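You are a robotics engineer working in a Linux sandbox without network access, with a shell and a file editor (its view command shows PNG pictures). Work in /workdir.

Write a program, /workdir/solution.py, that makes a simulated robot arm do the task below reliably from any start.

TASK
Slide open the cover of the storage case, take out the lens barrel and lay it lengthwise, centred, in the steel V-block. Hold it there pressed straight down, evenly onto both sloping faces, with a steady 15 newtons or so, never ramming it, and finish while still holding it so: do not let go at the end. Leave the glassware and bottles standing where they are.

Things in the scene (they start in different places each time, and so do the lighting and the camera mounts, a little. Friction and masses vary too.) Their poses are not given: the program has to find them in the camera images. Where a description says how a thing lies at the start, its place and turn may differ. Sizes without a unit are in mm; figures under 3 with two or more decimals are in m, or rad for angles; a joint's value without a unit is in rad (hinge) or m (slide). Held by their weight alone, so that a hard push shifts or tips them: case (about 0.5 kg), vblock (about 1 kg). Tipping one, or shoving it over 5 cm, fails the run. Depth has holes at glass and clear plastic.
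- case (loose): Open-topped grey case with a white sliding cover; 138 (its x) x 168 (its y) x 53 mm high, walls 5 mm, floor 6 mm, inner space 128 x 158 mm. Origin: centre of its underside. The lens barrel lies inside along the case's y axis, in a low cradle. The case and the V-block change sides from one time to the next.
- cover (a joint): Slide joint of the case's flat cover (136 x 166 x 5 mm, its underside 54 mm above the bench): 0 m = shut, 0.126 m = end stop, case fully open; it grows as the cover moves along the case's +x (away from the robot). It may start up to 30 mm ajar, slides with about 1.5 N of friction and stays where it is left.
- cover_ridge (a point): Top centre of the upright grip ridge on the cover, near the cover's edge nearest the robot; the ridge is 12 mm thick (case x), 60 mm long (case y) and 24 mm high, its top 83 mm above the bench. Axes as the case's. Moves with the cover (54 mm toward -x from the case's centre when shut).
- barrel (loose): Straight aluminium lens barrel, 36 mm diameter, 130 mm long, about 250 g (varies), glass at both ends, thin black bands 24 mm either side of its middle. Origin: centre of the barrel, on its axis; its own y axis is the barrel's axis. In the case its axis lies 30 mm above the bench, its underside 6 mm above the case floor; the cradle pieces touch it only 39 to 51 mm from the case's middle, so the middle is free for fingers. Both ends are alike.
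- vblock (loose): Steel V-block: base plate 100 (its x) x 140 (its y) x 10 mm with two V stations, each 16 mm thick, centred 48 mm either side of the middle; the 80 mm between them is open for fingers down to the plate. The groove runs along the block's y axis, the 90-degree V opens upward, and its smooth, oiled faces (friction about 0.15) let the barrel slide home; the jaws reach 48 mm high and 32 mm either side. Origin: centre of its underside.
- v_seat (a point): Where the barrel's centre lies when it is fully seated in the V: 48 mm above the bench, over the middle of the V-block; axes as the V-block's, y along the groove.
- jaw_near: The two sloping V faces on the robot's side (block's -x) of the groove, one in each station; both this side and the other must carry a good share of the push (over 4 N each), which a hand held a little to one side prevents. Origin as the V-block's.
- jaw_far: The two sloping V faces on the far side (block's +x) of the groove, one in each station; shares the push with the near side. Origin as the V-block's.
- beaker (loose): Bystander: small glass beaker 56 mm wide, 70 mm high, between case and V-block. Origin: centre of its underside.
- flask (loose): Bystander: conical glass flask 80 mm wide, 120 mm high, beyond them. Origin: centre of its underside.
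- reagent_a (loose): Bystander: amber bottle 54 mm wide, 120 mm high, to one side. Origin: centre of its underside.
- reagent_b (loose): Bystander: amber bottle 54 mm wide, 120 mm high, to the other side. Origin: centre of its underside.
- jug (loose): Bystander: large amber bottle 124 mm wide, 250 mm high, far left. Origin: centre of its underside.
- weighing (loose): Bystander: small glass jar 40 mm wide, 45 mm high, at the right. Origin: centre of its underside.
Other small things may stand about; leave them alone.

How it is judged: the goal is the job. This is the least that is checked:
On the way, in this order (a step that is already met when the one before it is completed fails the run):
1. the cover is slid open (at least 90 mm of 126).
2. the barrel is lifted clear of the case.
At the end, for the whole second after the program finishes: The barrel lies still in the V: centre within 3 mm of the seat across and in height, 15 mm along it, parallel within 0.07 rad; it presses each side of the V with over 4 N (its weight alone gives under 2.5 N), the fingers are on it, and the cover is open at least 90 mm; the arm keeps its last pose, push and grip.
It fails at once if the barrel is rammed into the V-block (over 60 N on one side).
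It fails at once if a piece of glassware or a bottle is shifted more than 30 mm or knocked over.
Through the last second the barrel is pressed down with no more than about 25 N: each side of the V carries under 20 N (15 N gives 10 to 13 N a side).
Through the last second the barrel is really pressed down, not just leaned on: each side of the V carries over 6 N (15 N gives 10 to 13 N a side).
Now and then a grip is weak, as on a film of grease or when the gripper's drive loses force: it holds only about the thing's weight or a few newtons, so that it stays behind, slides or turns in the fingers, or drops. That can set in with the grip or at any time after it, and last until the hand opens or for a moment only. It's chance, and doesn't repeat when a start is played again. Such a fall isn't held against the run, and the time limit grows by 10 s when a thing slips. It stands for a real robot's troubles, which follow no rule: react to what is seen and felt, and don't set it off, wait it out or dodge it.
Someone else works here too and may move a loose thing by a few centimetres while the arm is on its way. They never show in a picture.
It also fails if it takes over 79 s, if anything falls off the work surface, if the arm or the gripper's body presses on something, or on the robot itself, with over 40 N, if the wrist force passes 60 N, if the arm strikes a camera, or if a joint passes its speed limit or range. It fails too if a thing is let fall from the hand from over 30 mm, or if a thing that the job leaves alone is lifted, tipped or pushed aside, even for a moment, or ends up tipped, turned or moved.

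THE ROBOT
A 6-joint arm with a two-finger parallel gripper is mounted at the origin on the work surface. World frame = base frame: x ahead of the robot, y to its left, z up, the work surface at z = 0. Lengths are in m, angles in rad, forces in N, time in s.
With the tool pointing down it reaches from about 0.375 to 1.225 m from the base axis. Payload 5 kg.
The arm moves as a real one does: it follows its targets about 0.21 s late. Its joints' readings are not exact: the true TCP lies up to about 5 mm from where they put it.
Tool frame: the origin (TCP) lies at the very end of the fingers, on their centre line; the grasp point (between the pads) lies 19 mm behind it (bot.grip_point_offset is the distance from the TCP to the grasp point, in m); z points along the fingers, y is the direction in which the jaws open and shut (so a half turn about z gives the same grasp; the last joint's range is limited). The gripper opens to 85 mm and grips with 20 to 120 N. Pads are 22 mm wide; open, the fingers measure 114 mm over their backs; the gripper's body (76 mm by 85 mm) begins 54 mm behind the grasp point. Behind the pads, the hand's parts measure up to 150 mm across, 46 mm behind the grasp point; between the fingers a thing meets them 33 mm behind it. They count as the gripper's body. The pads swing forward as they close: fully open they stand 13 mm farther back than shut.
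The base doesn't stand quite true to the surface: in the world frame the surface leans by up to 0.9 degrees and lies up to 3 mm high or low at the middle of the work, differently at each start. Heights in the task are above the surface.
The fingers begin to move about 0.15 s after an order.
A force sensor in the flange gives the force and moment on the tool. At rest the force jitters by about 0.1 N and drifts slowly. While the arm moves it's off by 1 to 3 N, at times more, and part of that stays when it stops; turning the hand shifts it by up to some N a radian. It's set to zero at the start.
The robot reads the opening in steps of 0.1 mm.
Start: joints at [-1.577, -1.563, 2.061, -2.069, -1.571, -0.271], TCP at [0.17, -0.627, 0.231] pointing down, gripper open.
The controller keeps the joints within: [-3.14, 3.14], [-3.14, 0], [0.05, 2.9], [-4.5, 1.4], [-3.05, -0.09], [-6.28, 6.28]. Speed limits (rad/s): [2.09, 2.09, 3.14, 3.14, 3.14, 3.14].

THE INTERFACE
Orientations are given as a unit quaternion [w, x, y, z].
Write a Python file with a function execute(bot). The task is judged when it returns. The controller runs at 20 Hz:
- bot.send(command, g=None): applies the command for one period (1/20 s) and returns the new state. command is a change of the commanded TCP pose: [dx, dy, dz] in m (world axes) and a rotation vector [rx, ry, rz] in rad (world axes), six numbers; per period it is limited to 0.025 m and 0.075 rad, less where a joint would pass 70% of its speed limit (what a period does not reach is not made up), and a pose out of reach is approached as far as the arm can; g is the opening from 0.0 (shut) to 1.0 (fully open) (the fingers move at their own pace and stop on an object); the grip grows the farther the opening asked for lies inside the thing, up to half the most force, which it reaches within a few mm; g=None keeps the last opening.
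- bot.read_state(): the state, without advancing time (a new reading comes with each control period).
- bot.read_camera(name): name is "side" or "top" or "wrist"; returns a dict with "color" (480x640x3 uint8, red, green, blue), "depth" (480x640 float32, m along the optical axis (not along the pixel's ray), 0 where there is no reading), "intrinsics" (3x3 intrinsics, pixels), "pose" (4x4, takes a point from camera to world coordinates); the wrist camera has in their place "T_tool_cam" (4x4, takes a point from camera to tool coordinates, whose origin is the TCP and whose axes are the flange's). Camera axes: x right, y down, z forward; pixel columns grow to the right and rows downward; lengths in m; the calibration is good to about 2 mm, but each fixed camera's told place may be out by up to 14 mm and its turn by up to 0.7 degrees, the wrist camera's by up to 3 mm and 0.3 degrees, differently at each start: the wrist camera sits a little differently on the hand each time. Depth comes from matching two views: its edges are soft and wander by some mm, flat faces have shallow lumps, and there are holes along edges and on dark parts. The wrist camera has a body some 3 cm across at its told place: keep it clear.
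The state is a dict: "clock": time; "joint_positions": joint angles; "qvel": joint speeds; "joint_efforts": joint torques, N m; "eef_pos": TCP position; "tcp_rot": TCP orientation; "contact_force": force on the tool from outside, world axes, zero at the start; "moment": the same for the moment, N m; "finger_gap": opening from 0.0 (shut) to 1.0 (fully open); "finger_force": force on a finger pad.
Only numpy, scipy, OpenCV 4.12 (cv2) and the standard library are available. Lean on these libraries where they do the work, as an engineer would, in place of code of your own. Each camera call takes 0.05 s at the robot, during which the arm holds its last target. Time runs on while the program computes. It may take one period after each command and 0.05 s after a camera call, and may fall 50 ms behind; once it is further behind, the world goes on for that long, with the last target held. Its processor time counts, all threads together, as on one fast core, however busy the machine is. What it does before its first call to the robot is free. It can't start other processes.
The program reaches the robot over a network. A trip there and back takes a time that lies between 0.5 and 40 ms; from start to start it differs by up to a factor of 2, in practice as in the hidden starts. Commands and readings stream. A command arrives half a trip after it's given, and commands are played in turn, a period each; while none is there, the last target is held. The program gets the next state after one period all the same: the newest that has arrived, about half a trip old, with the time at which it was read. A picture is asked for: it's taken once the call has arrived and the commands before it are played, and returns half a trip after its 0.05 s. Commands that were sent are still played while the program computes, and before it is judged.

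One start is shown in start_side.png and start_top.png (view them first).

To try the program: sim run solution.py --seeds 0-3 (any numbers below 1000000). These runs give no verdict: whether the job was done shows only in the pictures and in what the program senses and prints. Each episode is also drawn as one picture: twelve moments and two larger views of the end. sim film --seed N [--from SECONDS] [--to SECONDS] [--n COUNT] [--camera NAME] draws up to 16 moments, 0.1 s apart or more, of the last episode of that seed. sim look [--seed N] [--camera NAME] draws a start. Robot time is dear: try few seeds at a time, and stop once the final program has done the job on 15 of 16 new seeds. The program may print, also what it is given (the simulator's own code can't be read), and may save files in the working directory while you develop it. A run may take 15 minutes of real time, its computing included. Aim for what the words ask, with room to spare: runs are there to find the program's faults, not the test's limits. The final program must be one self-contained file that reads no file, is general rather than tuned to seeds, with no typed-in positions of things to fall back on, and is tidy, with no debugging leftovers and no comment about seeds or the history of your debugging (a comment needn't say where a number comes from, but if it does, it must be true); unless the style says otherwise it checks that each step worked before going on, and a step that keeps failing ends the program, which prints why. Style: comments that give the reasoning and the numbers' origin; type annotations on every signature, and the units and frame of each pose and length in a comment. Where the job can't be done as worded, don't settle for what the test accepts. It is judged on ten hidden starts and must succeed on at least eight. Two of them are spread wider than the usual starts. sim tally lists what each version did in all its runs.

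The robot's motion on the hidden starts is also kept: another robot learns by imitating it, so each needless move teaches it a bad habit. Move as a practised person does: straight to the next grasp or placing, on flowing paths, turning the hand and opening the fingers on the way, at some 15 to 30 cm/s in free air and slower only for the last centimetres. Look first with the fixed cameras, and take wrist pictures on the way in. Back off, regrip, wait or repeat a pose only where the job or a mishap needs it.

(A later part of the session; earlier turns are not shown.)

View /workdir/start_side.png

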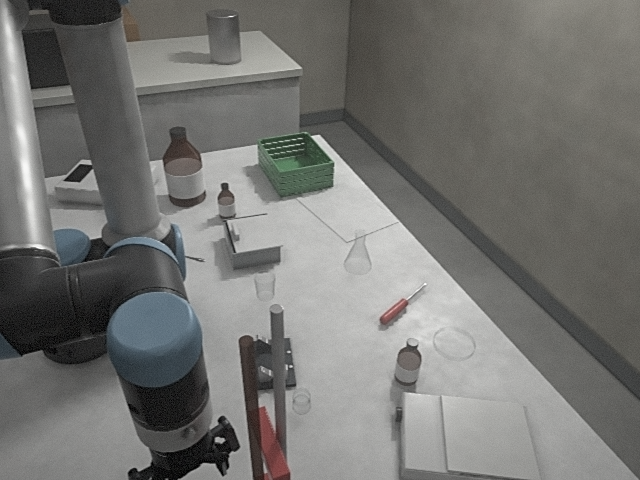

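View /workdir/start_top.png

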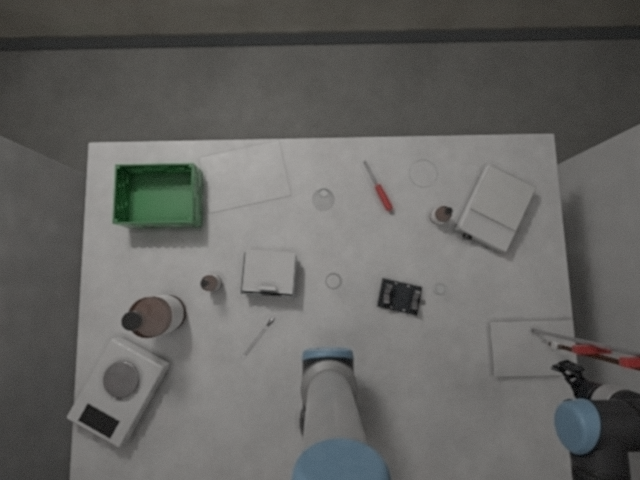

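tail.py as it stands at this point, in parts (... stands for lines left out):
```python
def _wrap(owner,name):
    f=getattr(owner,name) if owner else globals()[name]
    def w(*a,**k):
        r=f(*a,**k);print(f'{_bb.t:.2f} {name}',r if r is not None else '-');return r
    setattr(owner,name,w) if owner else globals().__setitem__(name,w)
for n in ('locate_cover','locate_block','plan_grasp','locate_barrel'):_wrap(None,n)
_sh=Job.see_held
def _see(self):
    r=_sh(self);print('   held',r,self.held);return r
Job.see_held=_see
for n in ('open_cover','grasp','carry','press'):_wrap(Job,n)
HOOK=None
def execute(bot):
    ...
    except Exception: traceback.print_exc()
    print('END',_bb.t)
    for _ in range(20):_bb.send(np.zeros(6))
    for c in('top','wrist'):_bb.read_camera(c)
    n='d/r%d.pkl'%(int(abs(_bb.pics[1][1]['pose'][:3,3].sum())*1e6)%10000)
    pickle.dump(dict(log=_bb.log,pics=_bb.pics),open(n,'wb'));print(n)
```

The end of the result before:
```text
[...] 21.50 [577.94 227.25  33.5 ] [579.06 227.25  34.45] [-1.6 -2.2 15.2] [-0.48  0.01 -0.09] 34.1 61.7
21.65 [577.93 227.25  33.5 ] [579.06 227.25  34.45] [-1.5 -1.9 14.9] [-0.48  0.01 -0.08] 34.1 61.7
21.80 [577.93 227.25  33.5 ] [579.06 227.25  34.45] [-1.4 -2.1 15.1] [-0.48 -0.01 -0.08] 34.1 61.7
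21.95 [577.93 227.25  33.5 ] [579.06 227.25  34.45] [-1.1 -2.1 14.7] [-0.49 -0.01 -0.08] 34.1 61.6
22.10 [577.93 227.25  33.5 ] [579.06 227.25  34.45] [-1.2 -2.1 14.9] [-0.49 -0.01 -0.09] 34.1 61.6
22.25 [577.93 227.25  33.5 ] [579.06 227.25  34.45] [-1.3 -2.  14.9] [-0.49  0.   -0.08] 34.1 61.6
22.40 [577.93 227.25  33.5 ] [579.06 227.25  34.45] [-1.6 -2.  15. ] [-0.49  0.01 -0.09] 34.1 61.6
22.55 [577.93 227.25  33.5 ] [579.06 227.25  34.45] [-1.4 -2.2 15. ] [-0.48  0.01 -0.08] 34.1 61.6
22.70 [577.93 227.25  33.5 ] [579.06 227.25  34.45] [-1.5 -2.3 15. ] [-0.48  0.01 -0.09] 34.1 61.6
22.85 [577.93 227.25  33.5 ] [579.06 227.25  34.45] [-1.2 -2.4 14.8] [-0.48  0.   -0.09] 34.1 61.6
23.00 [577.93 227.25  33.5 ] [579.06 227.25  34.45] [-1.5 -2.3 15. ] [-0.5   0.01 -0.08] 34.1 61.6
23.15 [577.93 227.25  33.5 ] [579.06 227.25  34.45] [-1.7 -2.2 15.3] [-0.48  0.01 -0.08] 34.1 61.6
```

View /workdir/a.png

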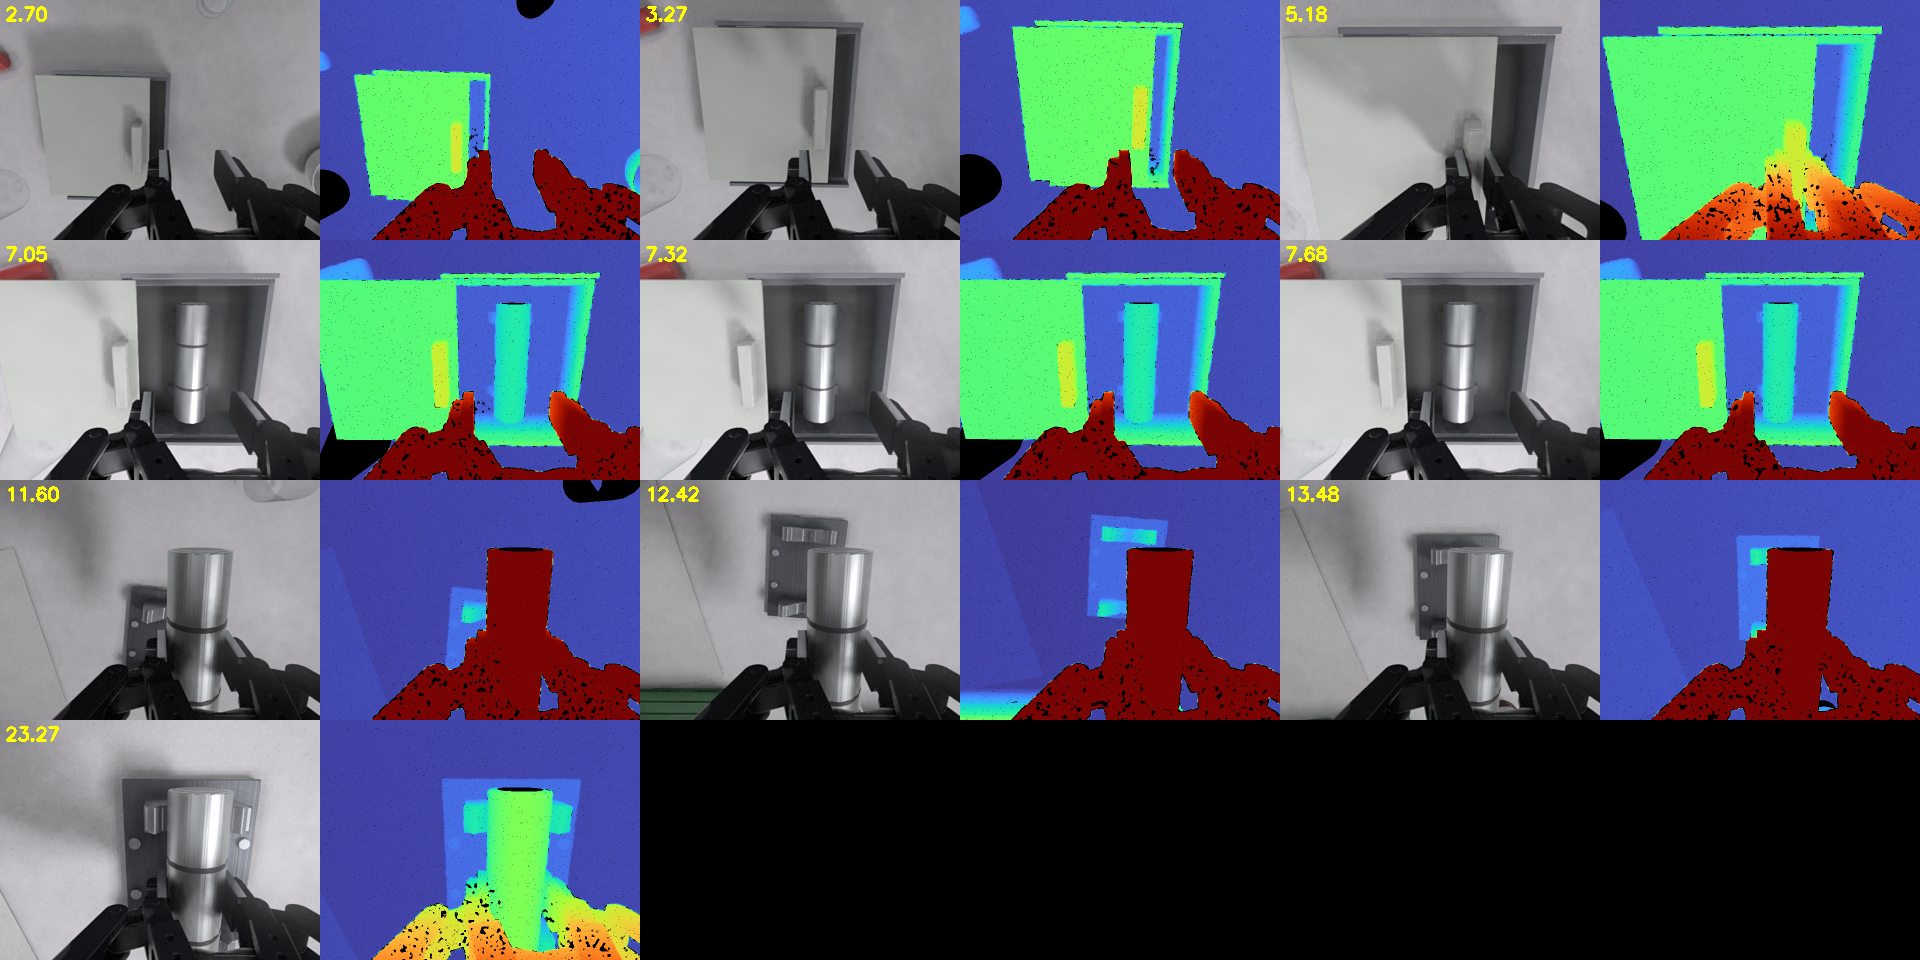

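```bash
cd /workdir; python3 - <<'E'
import ed
from ed import *
i=ed.s.index("class Job:")
ed.s=ed.s[:i]+'''class Job:
    """The steps of the task, and what is known of the scene."""

    def __init__(self, bot: Any) -> None:
        self.bot = bot
        self.arm = Arm(bot)
        self.first = self.top_view()
        self.view = self.first  # the latest view; its bench plane gives the heights
        self.glass = glass_columns(self.first)
        # The cover as [x, y, yaw, travel] and the V-block as [x, y, yaw], both level.
        self.cover = np.r_[self.survey(cover_layers, "case"), 0.0]
        self.block = self.survey(block_layers, "V-block")
        self.barrel = self.cradled()  # world; where the barrel lay when last seen at rest
        self.held = Barrel(np.array([0.0, 0.0, -GRIP_DEPTH]), np.array([1.0, 0.0, 0.0]))  # tool

    def top_view(self) -> View:
        """A view from the top camera."""
        picture = self.bot.read_camera("top")
        return make_view(picture, picture["pose"], self.arm.pose, self.arm.gap, 1)

    def survey(self, layers: Callable[[Array, Array], list[Layer]], name: str) -> Array:
        """A thing's place [x, y, yaw] (level) in the first view, anywhere ahead of the base."""
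        place, score = match(self.first.level(self.first.points), layers, np.array([0.6, 0.0]),
                             np.array([0.35, 0.55]), np.linspace(-1.44, 1.44, 17), lambda: None)
        if score < 0.55:
            raise Failure(f"the top camera does not show the {name}")
        return place

    def at_height(self, pose: Array, height: float) -> Array:
        """The pose (world) moved to a height (m) above the bench."""
        return pose + (self.view.floor(pose) + height - pose[2]) * UP

    def gate(self, target: Array) -> Array:
        """The pose (world) from which the hand goes straight in to a target pose (world)."""
        back = attitude(target).apply([0.0, 0.0, -1.0])
        rise = max(self.at_height(target, GATE_HEIGHT)[2] - target[2], 0.03)
        return target + np.r_[back * rise / back[2], 0.0, 0.0, 0.0]

    def home_in(self, aim: Callable[[], Array | None], name: str,
                last: Array | None = None) -> Array:
        """Steer the hand, already on its way, to the gate over what aim() finds in wrist views.

        Returns the target pose (world) once two views agree on it and the hand is at the gate,
        so a thing that was moved meanwhile is followed. last is an earlier view's target, if any.
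        """
        arm, misses = self.arm, 0
        arm.run(left=0.4)
        for _ in range(14):
            self.view = arm.look()
            target = aim()
            if target is None:
                misses += 1
                if misses > 3:
                    break
                if misses > 1:
                    arm.go(arm.goal + 0.05 * UP, STEADY)  # for a wider view
                arm.run()
                continue
            gate = self.gate(target)
            arm.go(gate, STEADY)
            agreed = last is not None and np.linalg.norm((target - last)[:2]) < 0.005
            if agreed and np.linalg.norm((self.view.hand - gate)[:3]) < 0.04:
                arm.run(left=0.2)
                return target
            arm.run(left=0.3)
            last = target
        raise Mishap(f"the wrist camera does not find the {name} at rest")

    def resting_force(self) -> Array:
        """The force reading (N, world) over a few periods, as a zero: the sensor drifts."""
        readings = []
        for _ in range(4):
            self.arm.tick()
            readings.append(self.arm.force)
        return np.mean(readings, axis=0)

    # The cover. The case slides on the bench about as easily as the cover slides on the case,
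    # so the hand pinches the ridge and bears down: the extra friction keeps the case in place.

    def ridge_pose(self, travel: float) -> Array:
        """Hand pose (world) on the ridge when the cover is at travel (m)."""
        x, y, yaw, now = self.cover
        ridge = [x, y, 0.0] + (RIDGE_X + travel - now) * heading(yaw)
        return self.at_height(np.r_[ridge, yaw, 0.0, 0.0], RIDGE_HEIGHT)

    def cradled(self) -> Barrel:
        """The barrel's pose (world) in its cradle, 30 mm up in the middle of the case."""
        middle = np.r_[self.cover[:2], 0.0] - self.cover[3] * heading(self.cover[2])
        return Barrel(middle + [0.0, 0.0, self.view.floor(middle) + 0.030],
                      heading(self.cover[2] + np.pi / 2))

    def aim_at_ridge(self) -> Array | None:
        """Hand pose (world) astride the ridge, from the latest view."""
        cover = locate_cover(self.view, self.cover, self.arm.pace)
        if cover is None:
            return None
        self.cover = cover
        return self.ridge_pose(cover[3])

    def swing_to_case(self) -> None:
        """Start the sweep from the parked pose to the gate over the ridge."""
        arm, start = self.arm, self.arm.goal
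        end = self.at_height(self.ridge_pose(0.0), CARRY_HEIGHT + 0.02)
        # The hand is parked beside tall things, so it first draws in toward the base without
        # turning. It then stays high, and swings round outside the arm's least reach.
        inward = start - np.r_[0.2 * start[:2] / np.linalg.norm(start[:2]), np.zeros(4)]
        bearings = np.arctan2([start[1], end[1]], [start[0], end[0]])
        short = 0.36 * (bearings[1] - bearings[0])
        wide = np.linalg.norm(end[:2]) / np.cos(short) * heading(bearings[1] - short)
        arm.go(end, FAST, via=(inward, np.r_[wide[:2], start[2] + 0.03, end[3:]]))
        arm.order = RIDGE_GAP
        arm.run(left=0.45)
        arm.go(self.gate(self.ridge_pose(0.0)), STEADY)

    def slide(self, entry: Array) -> None:
        """Go down to entry (pose, world), pinch the ridge, and slide the cover to its stop."""
        arm = self.arm
        arm.watch_force()
        arm.go(entry, CAREFUL)
        arm.arrive(0.003)
        arm.order = PINCH_GAP
        zero = self.resting_force()[2]  # while the fingers are still on their way
        arm.calm = None
        arm.wait_for_fingers()
        if abs(arm.gap - 0.012) > 0.004:
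            raise Mishap(f"the fingers closed to {arm.gap * 1000:.0f} mm, not on the ridge")
        # A millimetre short of the stop, so as not to shove the case.
        arm.go(self.ridge_pose(COVER_TRAVEL - 0.001), SLIDING)
        load, end = 0.0, arm.goal.copy()
        for _ in range(160):
            felt = arm.force[2] - zero
            load += 0.5 * (felt - load)
            arm.goal[2] += PERIOD * YIELD_DOWN * (felt - BEAR_DOWN)
            # The slide goes on only as far as the hand really bears down.
            arm.tick(PERIOD * np.clip((load - 4.0) / 4.0, 0.0, 1.0))
            if not arm.strokes and np.linalg.norm((arm.pose - end)[:2]) < 0.0015:
                self.cover[:2] += (COVER_TRAVEL - self.cover[3]) * heading(self.cover[2])[:2]
                self.cover[3] = COVER_TRAVEL
                return
            if np.linalg.norm(arm.force) > 40.0:
                break
        arm.halt(arm.pose)
        raise Mishap("the cover does not slide freely")

    def leave_ridge(self, toward: Array) -> None:
        """Let go of the ridge, and start an arc up and over to above toward (m, world)."""
        arm = self.arm
        arm.order = WORK_GAP
        for _ in range(10):
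            if arm.gap < 0.014:
                arm.tick()
        above = self.at_height(arm.goal, GATE_HEIGHT + 0.01)
        arm.go(np.r_[toward[:2], above[2:]], STEADY, via=(above, above))

    def open_cover(self) -> None:
        """Open the cover fully, which the knuckles need; ends on the way to above the barrel."""
        arm = self.arm
        self.swing_to_case()
        for _ in range(3):
            try:
                self.slide(self.home_in(self.aim_at_ridge, "case"))
                self.leave_ridge(self.cradled().centre)
                arm.run(left=0.2)
                self.view = arm.look()
                if self.aim_at_ridge() is None:
                    raise Mishap("the cover is not where it was slid to")
                if self.cover[3] < COVER_TRAVEL - 0.008:
                    raise Mishap(f"the cover is open only {self.cover[3] * 1000:.0f} mm")
                self.barrel = self.cradled()
                return
            except Mishap as mishap:
                print(f"opening the cover: {mishap}")
                arm.calm = None
                self.leave_ridge(self.ridge_pose(self.cover[3]))
                arm.run(left=0.4)
                arm.order = RIDGE_GAP
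        raise Failure("the cover does not open")

    # Picking up the barrel.

    def aim_at_barrel(self) -> Array | None:
        """Hand pose (world) for grasping the barrel in the latest view; orders the opening too."""
        view, arm = self.view, self.arm
        heights = view.level(view.points)[:, 2]
        low = (heights > 0.012) & (heights < 0.13)
        near = np.linalg.norm(view.points - self.barrel.centre, axis=1) < 0.085
        barrel = locate_barrel(view, low & near, arm.pace) or locate_barrel(view, low, arm.pace)
        if barrel is None:
            return None
        self.barrel = barrel
        pose, arm.order, room = plan_grasp(barrel, np.vstack([view.points, self.glass]),
                                           float(view.floor(barrel.centre)), arm.pace)
        return pose

    def grasp(self, target: Array) -> None:
        """Go straight in to target (pose, world) and close on the barrel."""
        arm = self.arm
        arm.watch_force()
        arm.go(target, STEADY)
        arm.arrive(0.004)  # the rest is made good before the fingers start
        arm.calm = None
        arm.order = GRIP_GAP
        arm.wait_for_fingers()
        if abs(arm.gap - 2 * RADIUS) > 0.0045:
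            raise Mishap(f"the fingers closed to {arm.gap * 1000:.0f} mm, not on the barrel")
        arm.holding = True
        turn = attitude(target).inv()
        self.held = Barrel(turn.apply(self.barrel.centre - target[:3]),
                           turn.apply(self.barrel.axis))

    def strays(self) -> list[Array]:
        """Places (m, world x and y) where the top camera now shows something of barrel size."""
        view = self.top_view()
        grid = unproject(view.depth, view.intrinsics, 1).reshape(-1, 3)
        points = view.level(grid @ view.camera[:3, :3].T + view.camera[:3, 3])
        x, y, z = local(points, self.cover)
        risen = (view.depth > 0) & (self.first.depth - view.depth > 0.012)
        # The cover is new in its place too; the margin is for the top camera's error.
        risen = risen.ravel() & (z > 0.015) & (z < 0.11) & ((np.abs(x) > 0.09) | (np.abs(y) > 0.11))
        blobs = cv2.morphologyEx(risen.reshape(view.depth.shape).astype(np.uint8),
                                 cv2.MORPH_OPEN, np.ones((4, 4), np.uint8))
        _, labels, stats, _ = cv2.connectedComponentsWithStats(blobs)
        pixel = view.camera[2, 3] / view.intrinsics[0, 0]  # m, on the bench
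        sizes = stats[:, cv2.CC_STAT_AREA] * pixel ** 2 / (4 * RADIUS * HALF_LENGTH)
        return [points[labels.ravel() == blob, :2].mean(axis=0)
                for blob in np.argsort(np.abs(sizes - 1)) if 0.3 < sizes[blob] < 2.0]

    def find_barrel(self) -> Array:
        """Find a lost barrel, bring the hand to the gate over it, and give the grasp (world)."""
        arm, visited = self.arm, []
        arm.order = WORK_GAP
        arm.wait_for_fingers()
        if arm.goal[2] < self.at_height(arm.goal, GATE_HEIGHT)[2]:
            arm.go(self.gate(arm.goal), STEADY)
        for _ in range(6):
            arm.run(left=0.1)
            self.view = arm.look()
            target = self.aim_at_barrel()
            high = self.at_height(arm.goal * [1, 1, 1, 1, 0, 0], SEARCH_HEIGHT)
            if target is not None:
                gate = self.gate(target)
                far = np.linalg.norm((gate - arm.goal)[:2]) > 0.05  # then keep over the bottles
                arm.go(gate, FAST, via=(high, self.at_height(gate, SEARCH_HEIGHT)) if far else ())
                return self.home_in(self.aim_at_barrel, "barrel", target)
            # The arm may hide the barrel from above, so its likely resting places come next.
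            places = [*self.strays(), arm.goal[:2], self.cradled().centre[:2], self.block[:2]]
            places = [place for place in places if np.linalg.norm(place) > 0.3
                      and all(np.linalg.norm(place - old) > 0.05 for old in visited)]
            if not places:
                break
            visited.append(places[0])
            arm.go(np.r_[places[0], high[2:]], FAST, via=(high,))
        raise Failure("the barrel is nowhere to be seen")

    # Placing it.

    def seat(self) -> Barrel:
        """The barrel's pose (world) when it is seated in the V."""
        axis = heading(self.block[2] + np.pi / 2)
        axis[2] = axis[:2] @ self.view.bench[:2]  # the groove leans with the bench
        return Barrel(np.r_[self.block[:2], self.view.floor(self.block) + SEAT_HEIGHT], axis)

    def seat_pose(self) -> Array:
        """The hand pose (world) that seats the barrel as it now sits in the fingers."""
        seat = self.seat()
        pose = np.r_[seat.centre, yaw_pitch(seat.axis) - yaw_pitch(DOWN.apply(self.held.axis)), 0]
        pose[:3] -= attitude(pose).apply(self.held.centre)
        return pose

    def aim_at_seat(self) -> Array | None:
        """Hand pose (world) that seats the barrel. One view shows both it and the V-block."""
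        view, pace = self.view, self.arm.pace
        tool = view.in_tool(view.points)
        between = (np.abs(tool[:, 1]) < RADIUS + 0.003) & (np.linalg.norm(tool, axis=1) < 0.11)
        barrel = locate_barrel(view, between, pace)
        if barrel is not None:
            self.held = Barrel(view.in_tool(barrel.centre),
                               attitude(view.hand).inv().apply(barrel.axis))
        block = locate_block(view, self.block, pace)
        if block is None:
            return None
        self.block = block
        return self.seat_pose()

    def off_seat(self) -> Array:
        """The held barrel's centre from the seat: across the groove, along it, and up (m)."""
        seat, pose = self.seat(), self.arm.pose
        offset = pose[:3] + attitude(pose).apply(self.held.centre) - seat.centre
        return np.array([offset @ heading(self.block[2]), offset @ seat.axis, offset[2]])

    def in_groove(self) -> bool:
        """Whether the held barrel lies in the V, on both stations, and so can be let go of."""
        return bool((np.abs(self.off_seat()) < [0.006, 0.02, 0.007]).all())

    def carry(self) -> None:
        """Lift the barrel and bring it to just above its seat."""
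        arm = self.arm
        if self.in_groove():
            arm.go(arm.goal + HOVER * UP, CAREFUL)
            arm.run()
            self.view = arm.look()
            self.aim_at_seat()
            target = self.seat_pose()
        else:
            if np.linalg.norm(self.off_seat()[:2]) > 0.05:
                arm.go(self.at_height(self.gate(arm.goal), CARRY_HEIGHT), FAST)
                arm.run(left=0.35)
                arm.go(self.at_height(self.seat_pose(), CARRY_HEIGHT), FAST)
            else:
                arm.go(self.gate(arm.goal), STEADY)
            arm.run(left=0.35)
            arm.go(self.gate(self.seat_pose()), STEADY)
            target = self.home_in(self.aim_at_seat, "V-block")
        arm.watch_force()
        arm.go(target + HOVER * UP, CAREFUL)
        arm.arrive(0.0012)

    def held_squarely(self) -> bool:
        """Whether the barrel sits deep, central and level enough in the fingers to be pressed."""
        along, _, back = self.held.centre
        return bool(abs(along) < 0.012 and -0.026 < back < -0.008 and abs(self.held.axis[2]) < 0.1)

    def press(self) -> None:
        """Lower the barrel by feel until both faces of the V carry the push alike."""
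        arm = self.arm
        zero = self.resting_force()
        arm.calm = None
        across = heading(self.block[2])
        # The zero includes the barrel's weight, which the V takes over before any push.
        wanted = PUSH + BARREL_WEIGHT
        lowest = self.seat_pose()[2] - 0.006
        errors: list[Array] = []
        touched = checked = False
        for _ in range(240):
            felt = arm.force - zero
            error = np.array([felt @ across, felt[2] - wanted])
            touched = touched or felt[2] > 2.0
            if touched and not self.held_squarely():
                raise Mishap("the barrel sits askew in the fingers")
            if arm.goal[2] < lowest:
                raise Mishap("the barrel gives way in the fingers")
            # Yielding sideways centres the hand: equal loads on the faces leave no side force.
            arm.goal[:3] += PERIOD * touched * YIELD_ACROSS * error[0] * across
            arm.goal[2] += PERIOD * (YIELD_DOWN * error[1] if touched else -CREEP)
            arm.tick()
            errors.append(error)
            recent = np.array(errors[-10:])
            if (np.abs(recent.mean(axis=0)) < 0.6).all() and (np.abs(recent) < 1.5).all():
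                if checked:
                    return
                self.view = arm.look()
                self.aim_at_seat()
                if (np.abs(self.off_seat()) > [0.0025, 0.008, 0.0025]).any():
                    raise Mishap("the barrel is pressed down away from its seat")
                checked = True
        raise Mishap("the push does not settle")

    def recover(self) -> None:
        """After a mishap, end with the barrel in the hand, freshly gripped if it can be."""
        arm = self.arm
        arm.calm = None
        if arm.holding:
            self.view = arm.look()
            self.aim_at_seat()
            if not self.in_groove():
                return  # it is lifted and aimed again
            arm.holding = False
            arm.order = WORK_GAP
            arm.wait_for_fingers()
            self.barrel = self.seat()
            self.view = arm.look()
            target = self.aim_at_barrel()
            if target is not None and np.linalg.norm((target - arm.goal)[:3]) < 0.035:
                self.grasp(target)
                return
        self.grasp(self.find_barrel())

    def do(self) -> None:
        """The whole task."""
        self.open_cover()
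        for attempt in range(6):
            try:
                if attempt == 0:
                    self.grasp(self.home_in(self.aim_at_barrel, "barrel", self.aim_at_barrel()))
                else:
                    self.recover()
                self.carry()
                self.press()
                print("done: the barrel is seated and pressed down")
                return
            except Mishap as mishap:
                print(f"moving the barrel: {mishap}")
        raise Failure("the barrel could not be seated")


def execute(bot: Any) -> None:
    """Do the task; if a step keeps failing, stop and say why."""
    try:
        Job(bot).do()
    except Failure as failure:
        print(f"stopped: {failure}")
'''
between("    def set_gap(","    def look(",'''    def wait_for_fingers(self) -> None:
        """Wait until the fingers have reached the opening ordered, or stopped on something."""
        for count in range(30):
            before = self.gap
            self.tick()
            blocked = self.state["finger_force"] > 5.0 and self.order < self.gap
            # They start 0.15 s late, so standing still means nothing at first.
            if abs(self.gap - before) < 0.0005 and (blocked or count >= 5):
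                return

''')
rep('''        self.servo: Callable[[], Array] | None = None  # gives a nudge (pose, world) each period
''','')
rep('''        if self.servo is not None:
            self.goal = self.goal + self.servo()
''','')
rep('''    def go(self''','''    @property
    def force(self) -> Array:
        """The force on the tool (N, world)."""
        return np.array(self.state["contact_force"])

    def go(self''')
rep('np.linalg.norm(self.state["contact_force"] - self.calm)','np.linalg.norm(self.force - self.calm)')
rep('self.calm = np.array(self.state["contact_force"])','self.calm = self.force')
between("def glass_columns","def plan_grasp",'''def glass_columns(view: View) -> Array:
    """Points (world) that stand in for glassware, which the top view shows as holes."""
    holes = (view.depth == 0).astype(np.uint8)
    _, labels, stats, _ = cv2.connectedComponentsWithStats(holes)
    width, height, area = stats[:, 2], stats[:, 3], stats[:, 4]
    # Compact blobs only; the holes along edges are long and thin.
    blobs = (np.minimum(width, height) > 9) & (area > 0.15 * width * height)
    rays = unproject(holes * blobs[labels], view.intrinsics, 1).reshape(-1, 3)
    rays = rays[rays[:, 2] > 0] @ view.camera[:3, :3].T
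    eye = view.camera[:3, 3]
    feet = eye + rays * (0.035 - eye[2]) / rays[:, 2:]  # at half the beaker's height
    return np.vstack([feet * [1, 1, 0] + [0, 0, z] for z in (0.02, 0.045, 0.07)])


''')
between("FAST, STEADY","ACCELERATION",'''FAST, STEADY, CAREFUL = 0.28, 0.16, 0.09  # m/s: free air, near things, close quarters
SLIDING = 0.10  # m/s; slow enough for the down-force to follow the bench's lean
CREEP = 0.004  # m/s onto the V; the arm's lag then overshoots by under a millimetre
''')
rep("BEAR_DOWN = 10.0  # N; more than doubles the case's friction on the bench\n","")
rep("UP = np.array","""BEAR_DOWN = 15.0  # N on the cover, about twice the full case's weight
# Speed per newton of force error (m/s/N). In contact the arm measured about 20 N/mm downward
# and 10 N/mm sideways; speed x stiffness x the 0.21 s lag is kept near 0.6, which is stable.
YIELD_DOWN, YIELD_ACROSS = 0.00015, 0.00028
UP = np.array""")
rep("\n# Motion.","SEARCH_HEIGHT = 0.200  # TCP when looking for a lost barrel\nHOVER = 0.003  # above the seat, where the force sensor's zero is taken\n\n# Motion.")
rep("RIDGE_HEIGHT = 0.065","RIDGE_HEIGHT = 0.064")
rep("    return points, found if score > 0.3 else None","    return points, found if score > 0.2 else None  # the hand may hide much of it")
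save()
t=open('tail.py').read()
t=t.replace('''_sh=Job.see_held
def _see(self):
    r=_sh(self);print('   held',r,self.held);return r
Job.see_held=_see
''','''_sh=Job.aim_at_seat
def _see(self):
    r=_sh(self);print('   held',self.held.centre,self.held.axis,'off',self.off_seat());return r
Job.aim_at_seat=_see
''').replace("('open_cover','grasp','carry','press')","('slide','grasp','carry','press','strays')").replace("r if r is not None else '-')","'-' if r is None else (r.centre,r.axis) if isinstance(r,Barrel) else r)")
t=t.replace("    for c in('top','wrist')","    F=np.array([np.r_[l[2]['contact_force'],l[2]['moment']] for l in _bb.log]);print('F',F[-22:-17].mean(0),F[-5:].mean(0))\n    for c in('top','wrist')")
open('tail.py','w').write(t)
E
cat solution.py tail.py > dev.py; sim run dev.py --seeds 0-3
```

```text
seed 0: ran (85.99 s, 0.25 s of it while the program computed)
  peaks (forces smoothed over 0.04 s; joint_speed as a share of its limit): {'wrist_N': 21.63, 'joint_speed': 0.35}
  printed:
    4.25 locate_cover [ 0.4654  0.2007 -0.3531  0.0008]
    4.47 locate_cover [ 0.4647  0.2014 -0.3524  0.0003]
    7.42 slide -
    8.86 locate_cover [ 0.5808  0.1585 -0.3513  0.1248]
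    8.91 locate_barrel (array([0.4648, 0.2057, 0.0376]), array([0.3449, 0.9386, 0.0103]))
    8.91 plan_grasp (array([ 0.4649,  0.2058,  0.0216, -0.3521,  0.0103,  0.    ]), 0.052, 0.004)
    9.14 locate_barrel (array([0.4661, 0.2053, 0.0379]), array([0.3448, 0.9386, 0.0105]))
    9.14 plan_grasp (array([ 0.4661,  0.2054,  0.0219, -0.352 ,  0.0105,  0.    ]), 0.052, 0.004)
    10.64 grasp -
    12.87 locate_barrel (array([ 0.4975, -0.0448,  0.1591]), array([-0.1334,  0.991 ,  0.008 ]))
    12.87 locate_block [ 0.4946 -0.0737  0.1717]
       held [-0.002  -0.0001 -0.0149] [-1.     -0.0008 -0.0011] off [0.0065 0.0114 0.0933]
    13.09 locate_barrel (array([ 0.4996, -0.0651,  0.1393]), array([-0.1713,  0.9852,  0.0083]))
    13.14 locate_block [ 0.4939 -0.0743  0.1791]
       held [-0.0021 -0.0001 -0.0149] [-1.     -0.0012 -0.0016] off [0.0051 0.0046 0.0685]
    14.29 carry -
    moving the barrel: the push does not settle
    26.67 locate_barrel (array([ 0.4943, -0.0744,  0.0528]), array([-0.1777,  0.9841,  0.0073]))
    26.72 locate_block [ 0.4945 -0.0748  0.1779]
       held [-0.0023 -0.0001 -0.015 ] [-1.     -0.0018 -0.0035] off [-0.0001  0.0004 -0.0005]
    27.35 locate_barrel (array([ 0.4943, -0.0744,  0.053 ]), array([-0.1801,  0.9836,  0.0074]))
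    27.35 plan_grasp (array([ 0.4943, -0.0743,  0.037 ,  0.181 ,  0.0074,  0.    ]), 0.052, 0.004)
    28.00 grasp -
    28.48 locate_barrel (array([ 0.4943, -0.0744,  0.054 ]), array([-0.1789,  0.9838,  0.0076]))
    28.52 locate_block [ 0.4945 -0.0745  0.1819]
       held [ 0.     -0.0001 -0.0156] [-1.     -0.0012  0.    ] off [-0.0002  0.0002  0.0019]
    28.77 carry -
    moving the barrel: the push does not settle
    41.20 locate_barrel (array([ 0.495 , -0.0746,  0.0529]), array([ 0.1813, -0.9834, -0.0076]))
    41.25 locate_block [ 0.4951 -0.0751  0.1815]
       held [-0.0002 -0.0001 -0.0157] [1.     0.0009 0.0021] off [-0.0001  0.0005 -0.0004]
    41.88 locate_barrel (array([ 0.495 , -0.0747,  0.053 ]), array([-0.1825,  0.9832,  0.0075]))
    41.88 plan_grasp (array([ 0.495 , -0.0746,  0.037 ,  0.1836,  0.0075,  0.    ]), 0.052, 0.004)
    42.52 grasp -
    43.01 locate_barrel (array([ 0.495 , -0.0748,  0.0541]), array([ 0.1816, -0.9833, -0.0082]))
    43.11 locate_block [ 0.4953 -0.0749  0.1816]
       held [ 0.0002 -0.0001 -0.0157] [1.     0.0009 0.0004] off [-0.0003  0.0002  0.002 ]
    43.36 carry -
    moving the barrel: the barrel gives way in the fingers
    47.94 locate_barrel (array([ 0.4951, -0.0748,  0.0529]), array([-0.1809,  0.9835,  0.0066]))
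    47.99 locate_block [ 0.4953 -0.0754  0.1806]
       held [-0.0003 -0.     -0.0207] [-1.     -0.0005 -0.0012] off [-0.      0.0006 -0.0006]
    48.62 locate_barrel (array([ 0.4952, -0.0748,  0.053 ]), array([-0.1831,  0.9831,  0.0071]))
    48.62 plan_grasp (array([ 0.4951, -0.0747,  0.037 ,  0.1841,  0.0071,  0.    ]), 0.052, 0.004)
    49.32 grasp -
    49.79 locate_barrel (array([ 0.4953, -0.0749,  0.0531]), array([-0.183 ,  0.9831,  0.0088]))
    49.89 locate_block [ 0.4953 -0.075   0.1865]
       held [ 0.0001 -0.0001 -0.0147] [-1.     -0.     -0.0016] off [-0.      0.0002  0.0012]
    50.19 carry -
    moving the barrel: the barrel gives way in the fingers
    54.58 locate_barrel (array([ 0.4953, -0.0748,  0.0529]), array([ 0.1824, -0.9832, -0.0074]))
    54.58 locate_block [ 0.4954 -0.0753  0.1811]
       held [-0.0003 -0.0001 -0.0199] [1.     0.0031 0.003 ] off [-0.      0.0005 -0.0006]
    55.21 locate_barrel (array([ 0.4953, -0.0748,  0.053 ]), array([ 0.1837, -0.983 , -0.0076]))
    55.21 plan_grasp (array([ 0.4953, -0.0747,  0.037 ,  0.1847,  0.0076,  0.    ]), 0.052, 0.004)
    55.86 grasp -
    56.33 locate_barrel (array([ 0.4952, -0.0746,  0.0542]), array([-0.1821,  0.9832,  0.0079]))
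    56.43 locate_block [ 0.4957 -0.0755  0.1801]
       held [-0.0001 -0.0001 -0.0159] [-1.     -0.0016  0.    ] off [-0.0004  0.0009  0.0022]
    56.68 carry -
    moving the barrel: the push does not settle
    69.11 locate_barrel (array([ 0.4962, -0.0758,  0.0528]), array([ 0.1781, -0.984 , -0.0076]))
    69.16 locate_block [ 0.4964 -0.0757  0.1792]
       held [-0.0001 -0.0001 -0.016 ] [1.     0.0027 0.0024] off [-0.0002 -0.0001 -0.0004]
    69.78 locate_barrel (array([ 0.4963, -0.0757,  0.053 ]), array([-0.1792,  0.9838,  0.0072]))
    69.78 plan_grasp (array([ 0.4963, -0.0756,  0.037 ,  0.1801,  0.0072,  0.    ]), 0.052, 0.004)
    70.43 grasp -
    70.92 locate_barrel (array([ 0.4963, -0.0758,  0.0541]), array([ 0.1796, -0.9837, -0.0078]))
    71.02 locate_block [ 0.4965 -0.0758  0.1812]
       held [ 0.0001 -0.0001 -0.0157] [ 1.     -0.0005  0.0004] off [-0.0003  0.0001  0.002 ]
    71.27 carry -
    moving the barrel: the push does not settle
    stopped: the barrel could not be seated
    END 83.4667
    F [-2.1844  3.4459 17.7198  0.9394  0.6046 -0.0189] [ 1.1497  2.0354 12.0955  0.535  -0.3261 -0.0247]
    d/r5232.pkl
seed 1: ran (20.03 s, 0.2 s of it while the program computed)
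  peaks (forces smoothed over 0.04 s; joint_speed as a share of its limit): {'wrist_N': 16.68, 'joint_speed': 0.27}
  printed:
    3.14 locate_cover [ 0.593  -0.1757  0.158   0.0239]
    3.61 locate_cover [ 0.5933 -0.1757  0.1588  0.024 ]
    6.31 slide -
    7.58 locate_cover [ 0.6933 -0.1598  0.1586  0.1251]
    7.62 locate_barrel (array([ 0.5692, -0.1765,  0.0325]), array([-0.1577,  0.9875, -0.0003]))
    7.62 plan_grasp (array([ 0.5692, -0.1765,  0.0165,  0.1584, -0.0003,  0.    ]), 0.052, 0.004)
    7.84 locate_barrel (array([ 0.5694, -0.1766,  0.0327]), array([-0.1588,  0.9873, -0.001 ]))
    7.84 plan_grasp (array([ 0.5694, -0.1767,  0.0167,  0.1595, -0.001 ,  0.    ]), 0.052, 0.004)
    9.24 grasp -
    12.01 locate_barrel (array([0.5658, 0.231 , 0.1552]), array([-0.0088,  1.    , -0.001 ]))
    12.01 locate_block [ 0.5798  0.2287 -0.0766]
       held [-0.002  -0.0003 -0.0155] [-1.      0.0006 -0.001 ] off [-0.0158  0.0168  0.0929]
    12.38 locate_barrel (array([0.5655, 0.2505, 0.1214]), array([ 0.0027,  1.    , -0.0009]))
    12.38 locate_block [ 0.5797  0.2287 -0.0783]
       held [-0.0018 -0.0003 -0.0154] [-1.     -0.0004 -0.0013] off [-0.0111  0.0145  0.0657]
    13.53 carry -
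    17.44 locate_barrel (array([0.5797, 0.2289, 0.0501]), array([-0.0763, -0.9971, -0.0013]))
    17.49 locate_block [ 0.5798  0.2288 -0.0832]
       held [-0.0019 -0.0002 -0.0155] [ 1.     -0.0016  0.0014] off [-0.0001  0.0001 -0.    ]
    17.54 press -
    done: the barrel is seated and pressed down
    END 17.5417
    F [-0.6376 -0.7639 14.6058 -0.1986 -0.1953  0.0103] [-0.7079 -0.7375 14.8381 -0.2061 -0.1708  0.0144]
    d/r1258.pkl
seed 2: ran (28.4 s, 0.25 s of it while the program computed)
  peaks (forces smoothed over 0.04 s; joint_speed as a share of its limit): {'wrist_N': 19.52, 'joint_speed': 0.3}; upsets: ['vblock was moved 19 mm at 15.5 s']
  printed:
    4.18 locate_cover [ 0.5437  0.1353 -0.3303  0.02  ]
    4.45 locate_cover [ 0.5434  0.1355 -0.3286  0.0199]
    7.20 slide -
    8.42 locate_cover [ 0.6434  0.1014 -0.3304  0.1256]
    8.42 locate_barrel (array([0.5246, 0.1424, 0.0323]), array([-0.3238, -0.946 , -0.0128]))
    8.47 plan_grasp (array([ 0.5247,  0.1426,  0.0163, -0.3298,  0.0128,  0.    ]), 0.052, 0.004)
    8.68 locate_barrel (array([0.5249, 0.1425, 0.0325]), array([0.3246, 0.9458, 0.0114]))
    8.68 plan_grasp (array([ 0.5249,  0.1426,  0.0165, -0.3306,  0.0114,  0.    ]), 0.052, 0.004)
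    10.08 grasp -
    moving the barrel: the barrel slipped out of the fingers
    11.70 locate_barrel (array([0.525 , 0.1418, 0.0323]), array([-0.327 , -0.9449, -0.0124]))
    11.70 plan_grasp (array([ 0.525 ,  0.142 ,  0.0163, -0.3332,  0.0124,  0.    ]), 0.052, 0.004)
    11.97 locate_barrel (array([0.525 , 0.1418, 0.0324]), array([-0.3248, -0.9457, -0.0117]))
    11.97 plan_grasp (array([ 0.5251,  0.142 ,  0.0164, -0.3309,  0.0117,  0.    ]), 0.052, 0.004)
    13.32 grasp -
    16.08 locate_barrel (array([ 0.4496, -0.2514,  0.151 ]), array([-0.3541, -0.9351, -0.0135]))
    16.13 locate_block [ 0.4521 -0.2867 -0.3619]
       held [-0.0024 -0.0001 -0.0152] [1.     0.0029 0.0017] off [-0.0127  0.0182  0.0875]
    16.45 locate_barrel (array([ 0.4457, -0.2681,  0.117 ]), array([0.3555, 0.9346, 0.014 ]))
    16.45 locate_block [ 0.452  -0.2873 -0.3623]
       held [-0.0024 -0.0001 -0.0152] [-1.     -0.0034 -0.0017] off [-0.0095  0.012   0.0658]
    17.60 carry -
    24.87 locate_barrel (array([ 0.4522, -0.2876,  0.0453]), array([-0.3521, -0.9359, -0.0094]))
    24.92 locate_block [ 0.4525 -0.2871 -0.3631]
       held [-0.0025 -0.     -0.0153] [1.     0.0009 0.0039] off [-0.0001 -0.0006 -0.0003]
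    25.97 press -
    done: the barrel is seated and pressed down
    END 25.9667
    F [ 1.3304  2.5801 14.6642  0.9726 -0.5426 -0.0243] [ 1.6867  1.9409 13.4788  0.8368 -0.6647 -0.0274]
    d/r2177.pkl
seed 3: ran (19.57 s, 0.23 s of it while the program computed)
  peaks (forces smoothed over 0.04 s; joint_speed as a share of its limit): {'wrist_N': 17.84, 'joint_speed': 0.36}; upsets: ['vblock was moved 25 mm at 10.5 s']
  printed:
    2.97 locate_cover [ 0.5222 -0.1548  0.4056  0.0163]
    3.19 locate_cover [ 0.5223 -0.1544  0.4021  0.017 ]
    5.94 slide -
    7.26 locate_cover [ 0.622  -0.113   0.4038  0.1238]
    7.31 locate_barrel (array([ 0.5091, -0.1639,  0.0288]), array([-0.392 ,  0.9199, -0.0046]))
    7.31 plan_grasp (array([ 0.5091, -0.164 ,  0.0128,  0.4028, -0.0046,  0.    ]), 0.052, 0.004)
    7.53 locate_barrel (array([ 0.5094, -0.1646,  0.0291]), array([-0.3912,  0.9203, -0.0046]))
    7.53 plan_grasp (array([ 0.5094, -0.1647,  0.0131,  0.402 , -0.0046,  0.    ]), 0.052, np.float64(0.003610134447690559))
    8.93 grasp -
    11.59 locate_barrel (array([0.4499, 0.2112, 0.1521]), array([0.3128, 0.9498, 0.0105]))
    11.59 locate_block [ 0.437   0.2598 -0.2818]
       held [-0.0026 -0.0002 -0.015 ] [-1.      0.0002 -0.0016] off [ 0.0189 -0.028   0.0922]
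    12.01 locate_barrel (array([0.4449, 0.2336, 0.1159]), array([-0.3453, -0.9384, -0.0093]))
    12.01 locate_block [ 0.4363  0.2605 -0.2852]
       held [-0.0024 -0.0002 -0.015 ] [1.     0.0001 0.0001] off [ 0.0094 -0.0131  0.0649]
    13.16 carry -
    16.98 locate_barrel (array([0.4361, 0.2609, 0.0473]), array([0.2795, 0.9601, 0.0129]))
    17.07 locate_block [ 0.436   0.2598 -0.2859]
       held [-0.0025 -0.0002 -0.0151] [-1.     0.002 -0.001] off [-0.0003  0.001  -0.0003]
    17.12 press -
    done: the barrel is seated and pressed down
    END 17.125
    F [-0.889  -5.6598 13.1561 -1.3116  0.1445  0.0787] [-1.0215 -5.5004 13.7255 -1.3303  0.2199  0.0754]
    d/r6175.pkl
seed 0 drawn, picture: /workdir/pics/film_16_0.png
seed 1 drawn, picture: /workdir/pics/film_16_1.png
seed 2 drawn, picture: /workdir/pics/film_16_2.png
seed 3 drawn, picture: /workdir/pics/film_16_3.png
4 run
```

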